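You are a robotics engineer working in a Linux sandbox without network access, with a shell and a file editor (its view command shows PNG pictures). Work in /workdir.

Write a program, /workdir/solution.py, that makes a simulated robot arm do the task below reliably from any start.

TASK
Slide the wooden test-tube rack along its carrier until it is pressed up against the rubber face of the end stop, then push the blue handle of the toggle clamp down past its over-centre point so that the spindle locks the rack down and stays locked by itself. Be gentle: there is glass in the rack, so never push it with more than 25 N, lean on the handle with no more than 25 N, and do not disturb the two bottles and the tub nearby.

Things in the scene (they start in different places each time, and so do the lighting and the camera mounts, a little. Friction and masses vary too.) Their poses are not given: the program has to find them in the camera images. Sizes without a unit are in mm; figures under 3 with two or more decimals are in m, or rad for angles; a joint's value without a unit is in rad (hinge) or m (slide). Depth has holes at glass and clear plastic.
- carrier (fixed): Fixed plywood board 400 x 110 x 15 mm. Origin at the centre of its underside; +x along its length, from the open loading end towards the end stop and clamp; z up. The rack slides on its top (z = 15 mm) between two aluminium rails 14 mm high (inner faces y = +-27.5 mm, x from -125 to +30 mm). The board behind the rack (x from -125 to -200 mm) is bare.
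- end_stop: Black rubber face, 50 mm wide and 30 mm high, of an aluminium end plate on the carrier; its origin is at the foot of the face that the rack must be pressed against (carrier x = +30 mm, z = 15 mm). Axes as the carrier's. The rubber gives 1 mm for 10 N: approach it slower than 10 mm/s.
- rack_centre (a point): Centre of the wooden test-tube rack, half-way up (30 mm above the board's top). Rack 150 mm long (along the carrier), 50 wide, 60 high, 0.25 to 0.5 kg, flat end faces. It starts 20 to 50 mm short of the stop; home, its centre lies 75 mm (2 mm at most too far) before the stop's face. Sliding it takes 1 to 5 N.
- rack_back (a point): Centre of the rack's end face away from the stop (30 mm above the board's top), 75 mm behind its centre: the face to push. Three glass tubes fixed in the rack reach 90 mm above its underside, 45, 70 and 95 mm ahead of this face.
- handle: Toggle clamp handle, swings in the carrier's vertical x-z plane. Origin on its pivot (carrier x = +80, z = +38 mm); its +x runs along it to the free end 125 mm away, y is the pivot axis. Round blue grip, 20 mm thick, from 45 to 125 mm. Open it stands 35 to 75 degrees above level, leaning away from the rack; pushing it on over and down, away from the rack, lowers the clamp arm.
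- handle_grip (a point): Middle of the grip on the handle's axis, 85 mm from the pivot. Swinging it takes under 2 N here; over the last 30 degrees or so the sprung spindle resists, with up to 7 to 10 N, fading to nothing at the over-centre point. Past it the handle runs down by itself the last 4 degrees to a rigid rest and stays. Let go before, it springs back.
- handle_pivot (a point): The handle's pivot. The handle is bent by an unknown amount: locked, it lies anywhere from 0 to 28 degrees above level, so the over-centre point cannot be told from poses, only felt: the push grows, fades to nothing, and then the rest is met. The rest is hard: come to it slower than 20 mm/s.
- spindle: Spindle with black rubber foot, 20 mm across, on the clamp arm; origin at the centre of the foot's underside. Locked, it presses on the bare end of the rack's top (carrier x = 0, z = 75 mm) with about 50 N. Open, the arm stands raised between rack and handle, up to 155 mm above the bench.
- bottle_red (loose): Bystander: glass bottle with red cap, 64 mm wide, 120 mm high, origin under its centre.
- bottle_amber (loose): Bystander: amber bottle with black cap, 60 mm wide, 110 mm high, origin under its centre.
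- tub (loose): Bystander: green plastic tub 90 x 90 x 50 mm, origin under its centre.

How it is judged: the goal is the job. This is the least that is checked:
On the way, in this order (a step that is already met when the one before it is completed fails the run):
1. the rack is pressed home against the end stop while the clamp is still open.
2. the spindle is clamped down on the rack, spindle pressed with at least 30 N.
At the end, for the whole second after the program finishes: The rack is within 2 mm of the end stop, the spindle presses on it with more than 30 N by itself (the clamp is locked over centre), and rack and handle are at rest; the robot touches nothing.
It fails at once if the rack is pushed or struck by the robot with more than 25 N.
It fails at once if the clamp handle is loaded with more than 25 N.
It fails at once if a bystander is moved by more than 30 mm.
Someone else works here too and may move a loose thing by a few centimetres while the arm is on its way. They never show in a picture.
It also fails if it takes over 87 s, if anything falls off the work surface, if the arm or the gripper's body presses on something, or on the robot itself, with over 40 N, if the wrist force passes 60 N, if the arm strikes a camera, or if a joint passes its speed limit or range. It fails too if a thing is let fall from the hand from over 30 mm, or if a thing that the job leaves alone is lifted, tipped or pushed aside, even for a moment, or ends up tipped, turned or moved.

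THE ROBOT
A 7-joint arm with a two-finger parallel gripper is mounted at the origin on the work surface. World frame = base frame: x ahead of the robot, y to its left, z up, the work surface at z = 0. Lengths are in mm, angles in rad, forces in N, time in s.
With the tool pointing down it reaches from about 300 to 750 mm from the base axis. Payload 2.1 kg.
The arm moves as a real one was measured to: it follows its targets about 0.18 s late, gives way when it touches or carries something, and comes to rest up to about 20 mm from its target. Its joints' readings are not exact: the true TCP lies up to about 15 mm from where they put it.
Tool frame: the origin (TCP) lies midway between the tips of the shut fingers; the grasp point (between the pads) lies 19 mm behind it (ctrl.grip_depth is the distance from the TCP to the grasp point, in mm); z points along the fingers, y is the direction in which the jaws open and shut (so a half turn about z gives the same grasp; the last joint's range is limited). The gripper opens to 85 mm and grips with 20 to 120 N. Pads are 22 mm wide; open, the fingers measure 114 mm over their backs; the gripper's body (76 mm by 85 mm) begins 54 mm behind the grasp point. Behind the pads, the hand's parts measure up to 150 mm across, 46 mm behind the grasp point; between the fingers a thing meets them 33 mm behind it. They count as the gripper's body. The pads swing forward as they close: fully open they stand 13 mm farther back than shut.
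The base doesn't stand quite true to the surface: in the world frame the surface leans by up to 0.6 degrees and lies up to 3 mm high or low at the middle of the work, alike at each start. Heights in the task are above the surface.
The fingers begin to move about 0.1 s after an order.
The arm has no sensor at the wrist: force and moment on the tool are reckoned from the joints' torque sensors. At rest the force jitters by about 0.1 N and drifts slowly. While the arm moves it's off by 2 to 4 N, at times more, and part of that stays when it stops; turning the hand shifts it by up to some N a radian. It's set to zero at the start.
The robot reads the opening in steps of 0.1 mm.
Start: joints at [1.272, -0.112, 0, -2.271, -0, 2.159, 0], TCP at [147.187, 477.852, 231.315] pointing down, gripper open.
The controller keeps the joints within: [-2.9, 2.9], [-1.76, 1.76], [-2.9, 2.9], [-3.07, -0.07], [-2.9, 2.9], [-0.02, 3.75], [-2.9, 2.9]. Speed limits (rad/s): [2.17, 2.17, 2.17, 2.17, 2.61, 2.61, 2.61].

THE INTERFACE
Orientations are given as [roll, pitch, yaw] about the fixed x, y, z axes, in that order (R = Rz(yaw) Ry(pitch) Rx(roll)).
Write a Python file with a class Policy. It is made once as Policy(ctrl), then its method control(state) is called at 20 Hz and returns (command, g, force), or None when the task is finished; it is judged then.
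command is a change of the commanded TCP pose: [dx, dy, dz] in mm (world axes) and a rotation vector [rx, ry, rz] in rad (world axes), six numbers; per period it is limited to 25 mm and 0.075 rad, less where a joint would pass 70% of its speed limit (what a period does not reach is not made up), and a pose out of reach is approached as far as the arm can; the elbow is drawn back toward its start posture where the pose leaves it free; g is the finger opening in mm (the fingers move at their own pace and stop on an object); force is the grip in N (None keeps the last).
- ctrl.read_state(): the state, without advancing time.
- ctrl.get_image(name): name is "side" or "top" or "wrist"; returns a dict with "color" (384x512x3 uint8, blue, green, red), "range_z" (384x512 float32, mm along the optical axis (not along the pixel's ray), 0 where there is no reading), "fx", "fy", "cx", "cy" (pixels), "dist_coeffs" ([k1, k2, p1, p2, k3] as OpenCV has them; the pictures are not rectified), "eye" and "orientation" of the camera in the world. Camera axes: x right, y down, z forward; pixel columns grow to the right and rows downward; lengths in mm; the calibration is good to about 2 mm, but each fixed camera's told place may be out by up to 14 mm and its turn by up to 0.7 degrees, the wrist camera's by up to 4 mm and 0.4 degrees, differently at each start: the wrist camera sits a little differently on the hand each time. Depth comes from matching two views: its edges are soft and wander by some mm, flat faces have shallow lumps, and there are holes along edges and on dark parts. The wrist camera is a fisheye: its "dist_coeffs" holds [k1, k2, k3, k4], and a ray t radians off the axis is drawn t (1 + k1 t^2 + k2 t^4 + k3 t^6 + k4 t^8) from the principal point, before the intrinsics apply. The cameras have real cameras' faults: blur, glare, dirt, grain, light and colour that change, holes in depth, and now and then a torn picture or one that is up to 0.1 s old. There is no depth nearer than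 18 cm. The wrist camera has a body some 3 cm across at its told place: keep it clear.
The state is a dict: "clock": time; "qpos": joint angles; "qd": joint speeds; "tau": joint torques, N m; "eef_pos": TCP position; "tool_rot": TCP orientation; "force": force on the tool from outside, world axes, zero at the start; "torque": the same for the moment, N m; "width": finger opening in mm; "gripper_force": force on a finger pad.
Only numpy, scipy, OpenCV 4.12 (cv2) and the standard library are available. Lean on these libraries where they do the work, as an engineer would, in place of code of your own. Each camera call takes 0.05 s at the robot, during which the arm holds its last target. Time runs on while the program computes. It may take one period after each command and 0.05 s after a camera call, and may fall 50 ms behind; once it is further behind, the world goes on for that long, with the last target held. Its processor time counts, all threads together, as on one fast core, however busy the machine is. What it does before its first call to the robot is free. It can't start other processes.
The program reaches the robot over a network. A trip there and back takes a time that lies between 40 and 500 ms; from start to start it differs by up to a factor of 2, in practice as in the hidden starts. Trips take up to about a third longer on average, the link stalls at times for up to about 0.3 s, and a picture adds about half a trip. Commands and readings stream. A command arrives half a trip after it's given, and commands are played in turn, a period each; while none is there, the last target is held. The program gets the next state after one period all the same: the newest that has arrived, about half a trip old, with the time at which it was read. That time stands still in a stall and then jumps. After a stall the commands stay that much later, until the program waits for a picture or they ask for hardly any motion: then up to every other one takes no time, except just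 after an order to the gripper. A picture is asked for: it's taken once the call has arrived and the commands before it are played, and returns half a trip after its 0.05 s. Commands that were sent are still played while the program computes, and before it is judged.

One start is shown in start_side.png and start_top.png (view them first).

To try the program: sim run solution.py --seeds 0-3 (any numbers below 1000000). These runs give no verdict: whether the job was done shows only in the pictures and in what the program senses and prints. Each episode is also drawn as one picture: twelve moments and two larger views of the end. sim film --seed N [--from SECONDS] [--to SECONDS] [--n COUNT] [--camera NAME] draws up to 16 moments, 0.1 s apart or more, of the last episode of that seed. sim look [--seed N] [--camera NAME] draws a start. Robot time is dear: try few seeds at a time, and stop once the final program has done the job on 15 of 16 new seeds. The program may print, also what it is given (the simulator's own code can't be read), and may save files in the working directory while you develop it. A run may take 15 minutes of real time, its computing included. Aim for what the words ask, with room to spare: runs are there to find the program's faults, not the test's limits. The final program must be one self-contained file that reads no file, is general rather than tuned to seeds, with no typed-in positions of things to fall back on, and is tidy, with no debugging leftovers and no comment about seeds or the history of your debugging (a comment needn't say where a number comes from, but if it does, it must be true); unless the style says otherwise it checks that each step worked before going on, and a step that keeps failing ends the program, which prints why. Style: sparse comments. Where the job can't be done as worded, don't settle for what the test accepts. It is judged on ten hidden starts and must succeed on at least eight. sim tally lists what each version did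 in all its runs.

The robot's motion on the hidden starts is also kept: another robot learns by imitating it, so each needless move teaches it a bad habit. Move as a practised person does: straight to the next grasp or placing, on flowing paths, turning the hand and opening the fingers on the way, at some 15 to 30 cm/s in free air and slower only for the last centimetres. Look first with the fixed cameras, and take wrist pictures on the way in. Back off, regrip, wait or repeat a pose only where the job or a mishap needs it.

View /workdir/start_side.png

View /workdir/start_top.png

```bash
cd /workdir; ls -la; sim --help; sim run --help; sim look --help; sim film --help; nproc; python3 -c "import numpy,scipy,cv2;print(numpy.__version__,scipy.__version__,cv2.__version__)"; python3 -c "import matplotlib"
```

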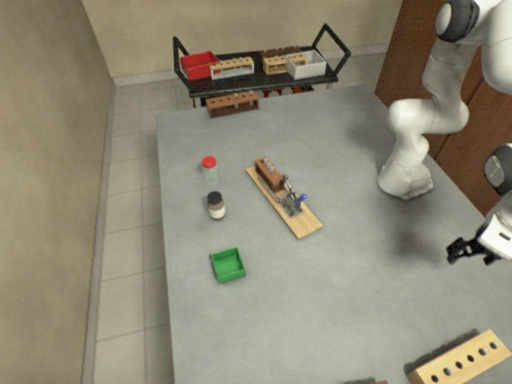

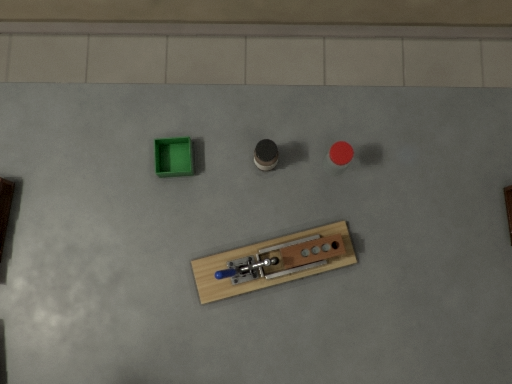

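```text
total 504
drwxr-xr-x  3 agent agent   4096 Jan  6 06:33 .
drwxr-xr-x 23 root  root    4096 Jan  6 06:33 ..
drwxr-xr-x  2 agent agent   4096 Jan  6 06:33 pics
-rw-r--r--  1 agent agent 270919 Jan  1  1970 start_side.png
-rw-r--r--  1 agent agent 226461 Jan  1  1970 start_top.png
usage: sim [-h] {run,look,film,tally} ...

positional arguments:
  {run,look,film,tally}

options:
  -h, --help            show this help message and exit
usage: sim run [-h] [--seeds SEEDS] [--film] program

positional arguments:
  program

options:
  -h, --help     show this help message and exit
  --seeds SEEDS
  --film
usage: sim look [-h] [--seed SEED] [--camera CAMERA]

options:
  -h, --help       show this help message and exit
  --seed SEED
  --camera CAMERA
usage: sim film [-h] [--seed SEED] [--from START] [--to STOP] [--n N]
                [--camera CAMERA]

options:
  -h, --help       show this help message and exit
  --seed SEED
  --from START
  --to STOP
  --n N
  --camera CAMERA
4
2.3.5 1.16.1 4.12.0
Traceback (most recent call last):
  File "<string>", line 1, in <module>
    import matplotlib
ModuleNotFoundError: No module named 'matplotlib'
```

```bash
cd /workdir; mkdir -p dev data; cat > dev/cap.py <<'E'
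import numpy as np, pickle, time, os
class Policy:
    def __init__(s, ctrl):
        s.c=ctrl
        d={'state':ctrl.read_state()}
        for n in ('top','side','wrist'):
            d[n]=ctrl.get_image(n)
            print(n, ctrl.read_state()['clock'], {k:np.round(v,3) for k,v in d[n].items() if k not in('color','range_z')})
        print(d['state'], ctrl.grip_depth, [a for a in dir(ctrl) if not a.startswith('_')])
        i=len([f for f in os.listdir('/workdir/data') if f.startswith('cap')])
        pickle.dump(d,open('/workdir/data/cap%d_%d.pkl'%(i,int(abs(d['top']['eye'][0])*100)),'wb'))
    def control(s,st):
        return None
E
time sim run dev/cap.py --seeds 0-5; ls data pics
```

```text
seed 0: ran (1.96 s)
  peaks (forces smoothed over 0.04 s; joint_speed as a share of its limit): {'wrist_N': 0.03, 'joint_speed': 0.0}
  printed:
    top 0.1583 {'fx': np.float64(486.72), 'fy': np.float64(486.72), 'cx': np.float64(260.407), 'cy': np.float64(207.5), 'dist_coeffs': array([-0.006,  0.   ,  0.   ,  0.   ,  0.   ]), 'eye': array([ 455.443,  -20.145, 1225.059]), 'orientation': array([-3.005,  0.007, -1.584])}
    side 0.3833 {'fx': np.float64(314.256), 'fy': np.float64(313.776), 'cx': np.float64(257.388), 'cy': np.float64(194.5), 'dist_coeffs': array([-0.054,  0.06 ,  0.   ,  0.001, -0.02 ]), 'eye': array([777.916, 691.634, 964.167]), 'orientation': array([-2.453, -0.019,  2.924])}
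    wrist 0.6083 {'fx': np.float64(198.003), 'fy': np.float64(198.083), 'cx': np.float64(255.126), 'cy': np.float64(194.246), 'dist_coeffs': array([-0.02, -0.  , -0.  , -0.  ]), 'eye': array([132.244, 407.484, 372.328]), 'orientation': array([ 2.861, -0.   ,  2.842])}
    {'clock': 0.0, 'qpos': array([ 1.27199069e+00, -1.06766881e-01,  1.83867789e-05, -2.27178357e+00,
           -1.29491551e-07,  2.15941925e+00,  1.80320140e-05]), 'qd': array([-0.00225634, -0.00087026, -0.00224933, -0.00010012,  0.00056559,
            0.00412095,  0.00043826]), 'tau': array([  0.03039516, -27.1649045 ,  -0.06145262,  22.8020796 ,
             0.57091419,   2.54303706,   0.08048742]), 'eef_pos': array([146.93090932, 477.03513642, 228.47492525]), 'tool_rot': array([3.14159049, 0.00559743, 1.271991  ]), 'force': array([0., 0., 0.]), 'torque': array([-0.00323992, -0.0020957 , -0.00487336]), 'gripper_force': 0.0, 'width': 85.39799999999998} 18.700000000000003 ['MotionError', 'get_image', 'grip_depth', 'read_state']
seed 1: ran (1.83 s)
  peaks (forces smoothed over 0.04 s; joint_speed as a share of its limit): {'wrist_N': 0.03, 'joint_speed': 0.0}
  printed:
    top 0.1333 {'fx': np.float64(486.72), 'fy': np.float64(486.72), 'cx': np.float64(260.407), 'cy': np.float64(207.5), 'dist_coeffs': array([-0.006,  0.   ,  0.   ,  0.   ,  0.   ]), 'eye': array([ 427.989,   -6.669, 1239.774]), 'orientation': array([-2.996,  0.017, -1.59 ])}
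    side 0.3 {'fx': np.float64(314.256), 'fy': np.float64(313.776), 'cx': np.float64(257.388), 'cy': np.float64(194.5), 'dist_coeffs': array([-0.054,  0.06 ,  0.   ,  0.001, -0.02 ]), 'eye': array([777.65 , 705.009, 979.652]), 'orientation': array([-2.455,  0.013,  2.883])}
    wrist 0.4917 {'fx': np.float64(198.003), 'fy': np.float64(198.083), 'cx': np.float64(255.126), 'cy': np.float64(194.246), 'dist_coeffs': array([-0.02, -0.  , -0.  , -0.  ]), 'eye': array([132.241, 407.485, 372.329]), 'orientation': array([ 2.861, -0.   ,  2.842])}
    {'clock': 0.0, 'qpos': array([ 1.27200226e+00, -1.06756280e-01,  2.25437582e-06, -2.27179508e+00,
            3.13828560e-06,  2.15944985e+00, -4.83269815e-06]), 'qd': array([-1.93366243e-03, -5.07799785e-05,  1.96058155e-03,  1.80880288e-03,
            8.42575027e-04,  2.44602424e-03,  1.07044127e-03]), 'tau': array([  0.03188049, -27.15385228,  -0.05613942,  22.81523603,
             0.58075937,   2.54728189,   0.08031437]), 'eef_pos': array([146.93305016, 477.03715952, 228.46708743]), 'tool_rot': array([-3.14159027,  0.00558895,  1.27200759]), 'force': array([0., 0., 0.]), 'torque': array([ 0.00480908, -0.01100294,  0.00325533]), 'gripper_force': 0.0, 'width': 85.39799999999998} 18.700000000000003 ['MotionError', 'get_image', 'grip_depth', 'read_state']
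seed 2: ran (1.97 s)
  peaks (forces smoothed over 0.04 s; joint_speed as a share of its limit): {'wrist_N': 0.03, 'joint_speed': 0.0}
  printed:
    top 0.1583 {'fx': np.float64(486.72), 'fy': np.float64(486.72), 'cx': np.float64(260.407), 'cy': np.float64(207.5), 'dist_coeffs': array([-0.006,  0.   ,  0.   ,  0.   ,  0.   ]), 'eye': array([ 446.379,    6.347, 1254.192]), 'orientation': array([-2.997, -0.017, -1.558])}
    side 0.3917 {'fx': np.float64(314.256), 'fy': np.float64(313.776), 'cx': np.float64(257.388), 'cy': np.float64(194.5), 'dist_coeffs': array([-0.054,  0.06 ,  0.   ,  0.001, -0.02 ]), 'eye': array([ 776.051,  713.685, 1002.887]), 'orientation': array([-2.465,  0.004,  2.942])}
    wrist 0.6 {'fx': np.float64(198.003), 'fy': np.float64(198.083), 'cx': np.float64(255.126), 'cy': np.float64(194.246), 'dist_coeffs': array([-0.02, -0.  , -0.  , -0.  ]), 'eye': array([132.237, 407.486, 372.33 ]), 'orientation': array([ 2.861, -0.   ,  2.842])}
    {'clock': 0.0, 'qpos': array([ 1.27201783e+00, -1.06755884e-01,  9.69435272e-06, -2.27178464e+00,
           -9.44726414e-06,  2.15945913e+00,  2.87658561e-06]), 'qd': array([ 0.00132579,  0.00082962,  0.00090051, -0.0017088 ,  0.00057018,
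            0.00132012,  0.00038835]), 'tau': array([  0.03019578, -27.16399696,  -0.07265783,  22.80195905,
             0.57394206,   2.54378716,   0.0685327 ]), 'eef_pos': array([146.92645836, 477.04654249, 228.47239638]), 'tool_rot': array([3.14158378, 0.00556963, 1.27202983]), 'force': array([0., 0., 0.]), 'torque': array([ 0.00121115,  0.00631864, -0.00344137]), 'gripper_force': 0.0, 'width': 85.39799999999998} 18.700000000000003 ['MotionError', 'get_image', 'grip_depth', 'read_state']
seed 3: ran (1.78 s)
  peaks (forces smoothed over 0.04 s; joint_speed as a share of its limit): {'wrist_N': 0.03, 'joint_speed': 0.0}
  printed:
    top 0.1167 {'fx': np.float64(486.72), 'fy': np.float64(486.72), 'cx': np.float64(260.407), 'cy': np.float64(207.5), 'dist_coeffs': array([-0.006,  0.   ,  0.   ,  0.   ,  0.   ]), 'eye': array([ 458.481,   -9.947, 1253.33 ]), 'orientation': array([-3.03 ,  0.011, -1.547])}
    side 0.2917 {'fx': np.float64(314.256), 'fy': np.float64(313.776), 'cx': np.float64(257.388), 'cy': np.float64(194.5), 'dist_coeffs': array([-0.054,  0.06 ,  0.   ,  0.001, -0.02 ]), 'eye': array([757.267, 723.122, 968.81 ]), 'orientation': array([-2.418,  0.   ,  2.924])}
    wrist 0.45 {'fx': np.float64(198.003), 'fy': np.float64(198.083), 'cx': np.float64(255.126), 'cy': np.float64(194.246), 'dist_coeffs': array([-0.02, -0.  , -0.  , -0.  ]), 'eye': array([132.243, 407.485, 372.328]), 'orientation': array([ 2.861, -0.   ,  2.842])}
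    {'clock': 0.0, 'qpos': array([ 1.27200661e+00, -1.06757966e-01, -1.85955294e-06, -2.27178596e+00,
            1.87073924e-05,  2.15944375e+00,  6.52425973e-06]), 'qd': array([ 0.00017398,  0.00126512, -0.00085732, -0.00119503, -0.00049887,
           -0.00057152,  0.00010059]), 'tau': array([  0.04141666, -27.15927728,  -0.06688759,  22.79186558,
             0.57365473,   2.55020214,   0.08262102]), 'eef_pos': array([146.930835  , 477.04031504, 228.47151374]), 'tool_rot': array([-3.14157699,  0.00558424,  1.27198785]), 'force': array([0., 0., 0.]), 'torque': array([-0.00320065, -0.00444948, -0.00680403]), 'gripper_force': 0.0, 'width': 85.39799999999998} 18.700000000000003 ['MotionError', 'get_image', 'grip_depth', 'read_state']
seed 4: ran (1.86 s)
  peaks (forces smoothed over 0.04 s; joint_speed as a share of its limit): {'wrist_N': 0.03, 'joint_speed': 0.0}
  printed:
    top 0.125 {'fx': np.float64(486.72), 'fy': np.float64(486.72), 'cx': np.float64(260.407), 'cy': np.float64(207.5), 'dist_coeffs': array([-0.006,  0.   ,  0.   ,  0.   ,  0.   ]), 'eye': array([ 430.686,  -20.932, 1239.563]), 'orientation': array([-2.993,  0.023, -1.564])}
    side 0.325 {'fx': np.float64(314.256), 'fy': np.float64(313.776), 'cx': np.float64(257.388), 'cy': np.float64(194.5), 'dist_coeffs': array([-0.054,  0.06 ,  0.   ,  0.001, -0.02 ]), 'eye': array([792.859, 674.996, 994.237]), 'orientation': array([-2.461, -0.009,  2.862])}
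    wrist 0.5083 {'fx': np.float64(198.003), 'fy': np.float64(198.083), 'cx': np.float64(255.126), 'cy': np.float64(194.246), 'dist_coeffs': array([-0.02, -0.  , -0.  , -0.  ]), 'eye': array([132.241, 407.485, 372.329]), 'orientation': array([ 2.861, -0.   ,  2.842])}
    {'clock': 0.0, 'qpos': array([ 1.27200498e+00, -1.06755793e-01,  6.42778752e-06, -2.27177668e+00,
            5.55133527e-06,  2.15944296e+00, -1.85786420e-05]), 'qd': array([-6.87729260e-04, -9.36277505e-04, -1.43489200e-03,  4.20288638e-04,
            3.47422655e-04,  3.29075569e-04,  9.48695474e-05]), 'tau': array([  0.03416206, -27.17294157,  -0.07092643,  22.8039859 ,
             0.56862694,   2.55833718,   0.06585531]), 'eef_pos': array([146.93112042, 477.04390703, 228.47454254]), 'tool_rot': array([-3.14158864,  0.00557793,  1.27202687]), 'force': array([0., 0., 0.]), 'torque': array([ 0.01263792, -0.00907708,  0.01357168]), 'gripper_force': 0.0, 'width': 85.39799999999998} 18.700000000000003 ['MotionError', 'get_image', 'grip_depth', 'read_state']
seed 5: ran (1.91 s)
  peaks (forces smoothed over 0.04 s; joint_speed as a share of its limit): {'wrist_N': 0.03, 'joint_speed': 0.0}
  printed:
    top 0.15 {'fx': np.float64(486.72), 'fy': np.float64(486.72), 'cx': np.float64(260.407), 'cy': np.float64(207.5), 'dist_coeffs': array([-0.006,  0.   ,  0.   ,  0.   ,  0.   ]), 'eye': array([ 442.133,    2.642, 1229.814]), 'orientation': array([-3.008, -0.009, -1.592])}
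    side 0.3583 {'fx': np.float64(314.256), 'fy': np.float64(313.776), 'cx': np.float64(257.388), 'cy': np.float64(194.5), 'dist_coeffs': array([-0.054,  0.06 ,  0.   ,  0.001, -0.02 ]), 'eye': array([756.238, 700.836, 989.425]), 'orientation': array([-2.45 ,  0.019,  2.901])}
    wrist 0.55 {'fx': np.float64(198.003), 'fy': np.float64(198.083), 'cx': np.float64(255.126), 'cy': np.float64(194.246), 'dist_coeffs': array([-0.02, -0.  , -0.  , -0.  ]), 'eye': array([132.239, 407.485, 372.33 ]), 'orientation': array([ 2.861, -0.   ,  2.842])}
    {'clock': 0.0, 'qpos': array([ 1.27200748e+00, -1.06768059e-01,  3.41989504e-06, -2.27180360e+00,
            7.74883362e-06,  2.15942843e+00, -2.20822875e-05]), 'qd': array([-0.00113204, -0.00191239,  0.00024914, -0.00013452,  0.00047377,
           -0.00201194, -0.00118449]), 'tau': array([  0.03877191, -27.17562597,  -0.0607969 ,  22.78677831,
             0.56663254,   2.54104236,   0.08499767]), 'eef_pos': array([146.92672549, 477.03028948, 228.46727507]), 'tool_rot': array([-3.14158647,  0.00560711,  1.27202866]), 'force': array([0., 0., 0.]), 'torque': array([-0.00106805,  0.00285883,  0.00458274]), 'gripper_force': 0.0, 'width': 85.39799999999998} 18.700000000000003 ['MotionError', 'get_image', 'grip_depth', 'read_state']
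6 run
data:
cap0_45848.pkl
cap1_45544.pkl
cap2_42798.pkl
cap3_44637.pkl
cap4_43068.pkl
cap5_44213.pkl

pics:

real	0m12.523s
user	0m0.029s
sys	0m0.000s
```

```bash
cd /workdir; cat > dev/v.py <<'E'
import pickle,glob,cv2,numpy as np
fs=sorted(glob.glob('data/cap*'))
ds=[pickle.load(open(f,'rb')) for f in fs]
for n in ('top','side','wrist'):
    ims=[d[n]['color'] for d in ds]
    cv2.imwrite(f'dev/{n}.png',np.vstack([np.hstack(ims[:3]),np.hstack(ims[3:6])]))
E
python3 dev/v.py; sim tally
```

View /workdir/dev/top.png

View /workdir/dev/side.png

View /workdir/dev/wrist.png

```text
version 1, dev/cap.py: 6 runs, on seeds 0-5; peak wrist force 0 N, highest fall 0 mm, largest shift of a thing to be left alone 0 mm
The program as it stands hasn't run.
```

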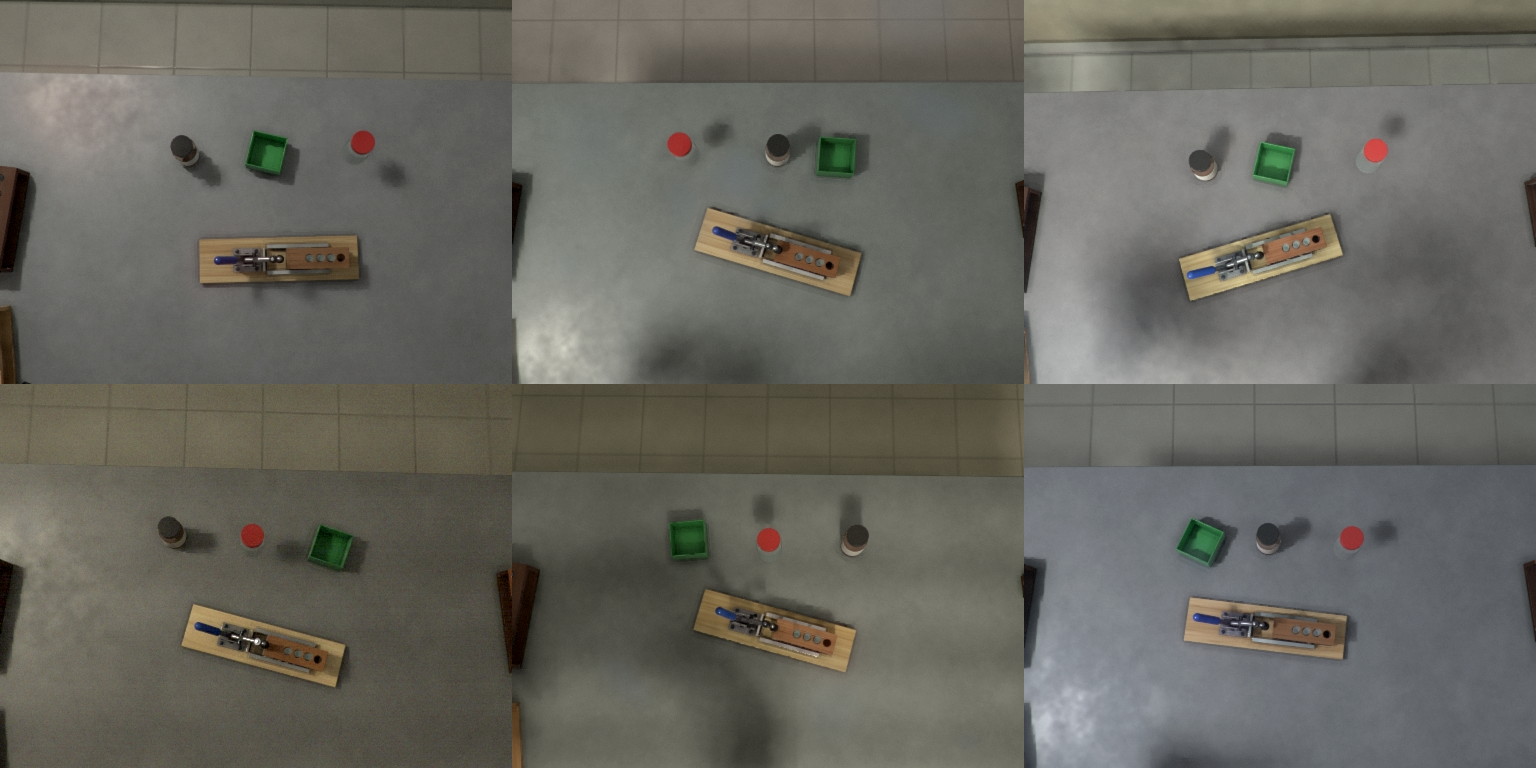

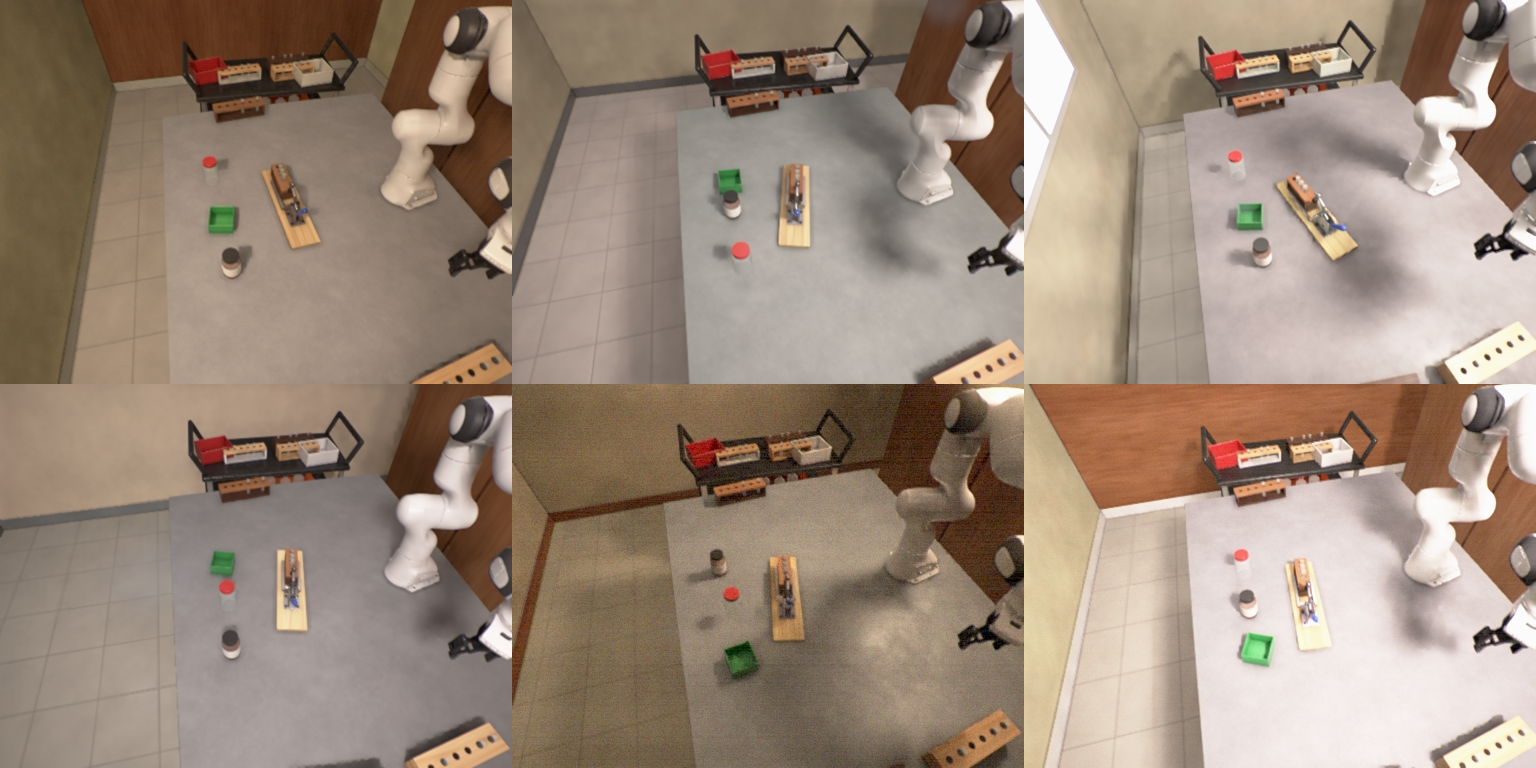

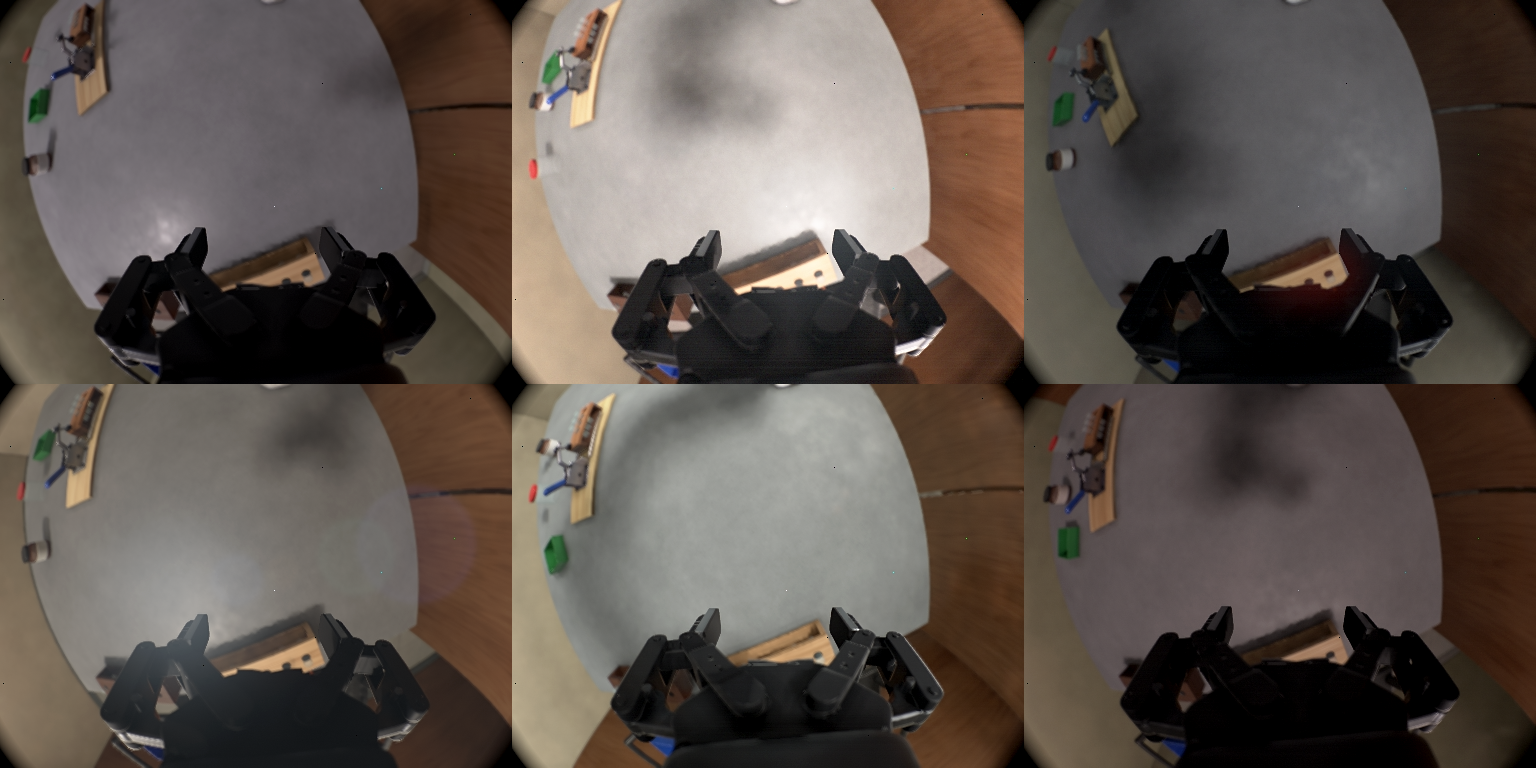

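```bash
cd /workdir; cat > dev/v2.py <<'E'
import pickle,glob,cv2,numpy as np
from scipy.spatial.transform import Rotation as Rot
fs=sorted(glob.glob('data/cap*'))
ds=[pickle.load(open(f,'rb')) for f in fs]
def cloud(im):
    K=np.array([[im['fx'],0,im['cx']],[0,im['fy'],im['cy']],[0,0,1]])
    uv=np.stack(np.meshgrid(np.arange(512.),np.arange(384.)),-1).reshape(-1,1,2)
    n=cv2.undistortPoints(uv,K,np.array(im['dist_coeffs'])).reshape(384,512,2)
    r=np.dstack([n,np.ones((384,512))])@Rot.from_euler('xyz',im['orientation']).as_matrix().T
    return im['eye']+r*im['range_z'][...,None]
rows=[]
for d in ds[:4]:
    im=d['top'];P=cloud(im)
    z=P[...,2]; zc=cv2.applyColorMap(np.clip((z+20)*1.6,0,255).astype(np.uint8),cv2.COLORMAP_TURBO); zc[im['range_z']==0]=0
    s=np.s_[200:310,150:380]
    rows.append(np.hstack([cv2.resize(a[s],None,fx=3.4,fy=3.4,interpolation=cv2.INTER_CUBIC) for a in (im['color'],zc)]))
    print(np.median(z[100:380,100:400]),np.std(z[320:350,200:300]))
cv2.imwrite('dev/a.png',np.vstack(rows))
d=ds[0];st=d['state'];R=Rot.from_euler('xyz',st['tool_rot']);w=d['wrist']
print(R.inv().apply(w['eye']-st['eef_pos']),(R.inv()*Rot.from_euler('xyz',w['orientation'])).as_matrix())
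E
python3 dev/v2.py
```

View /workdir/dev/a.png

```text
9.29203874763698 71.78038152388527
2.6462099845687135 63.102535367012955
-3.7375322682399883 84.85796706580072
9.193459662612895 68.27478152650491
[ -71.5992506     6.43628948 -143.45935327] [[ 3.88270160e-04  9.59350619e-01  2.82216654e-01]
 [-9.99999891e-01  4.45787265e-04 -1.39595487e-04]
 [-2.59729607e-04 -2.82216569e-01  9.59350687e-01]]
```

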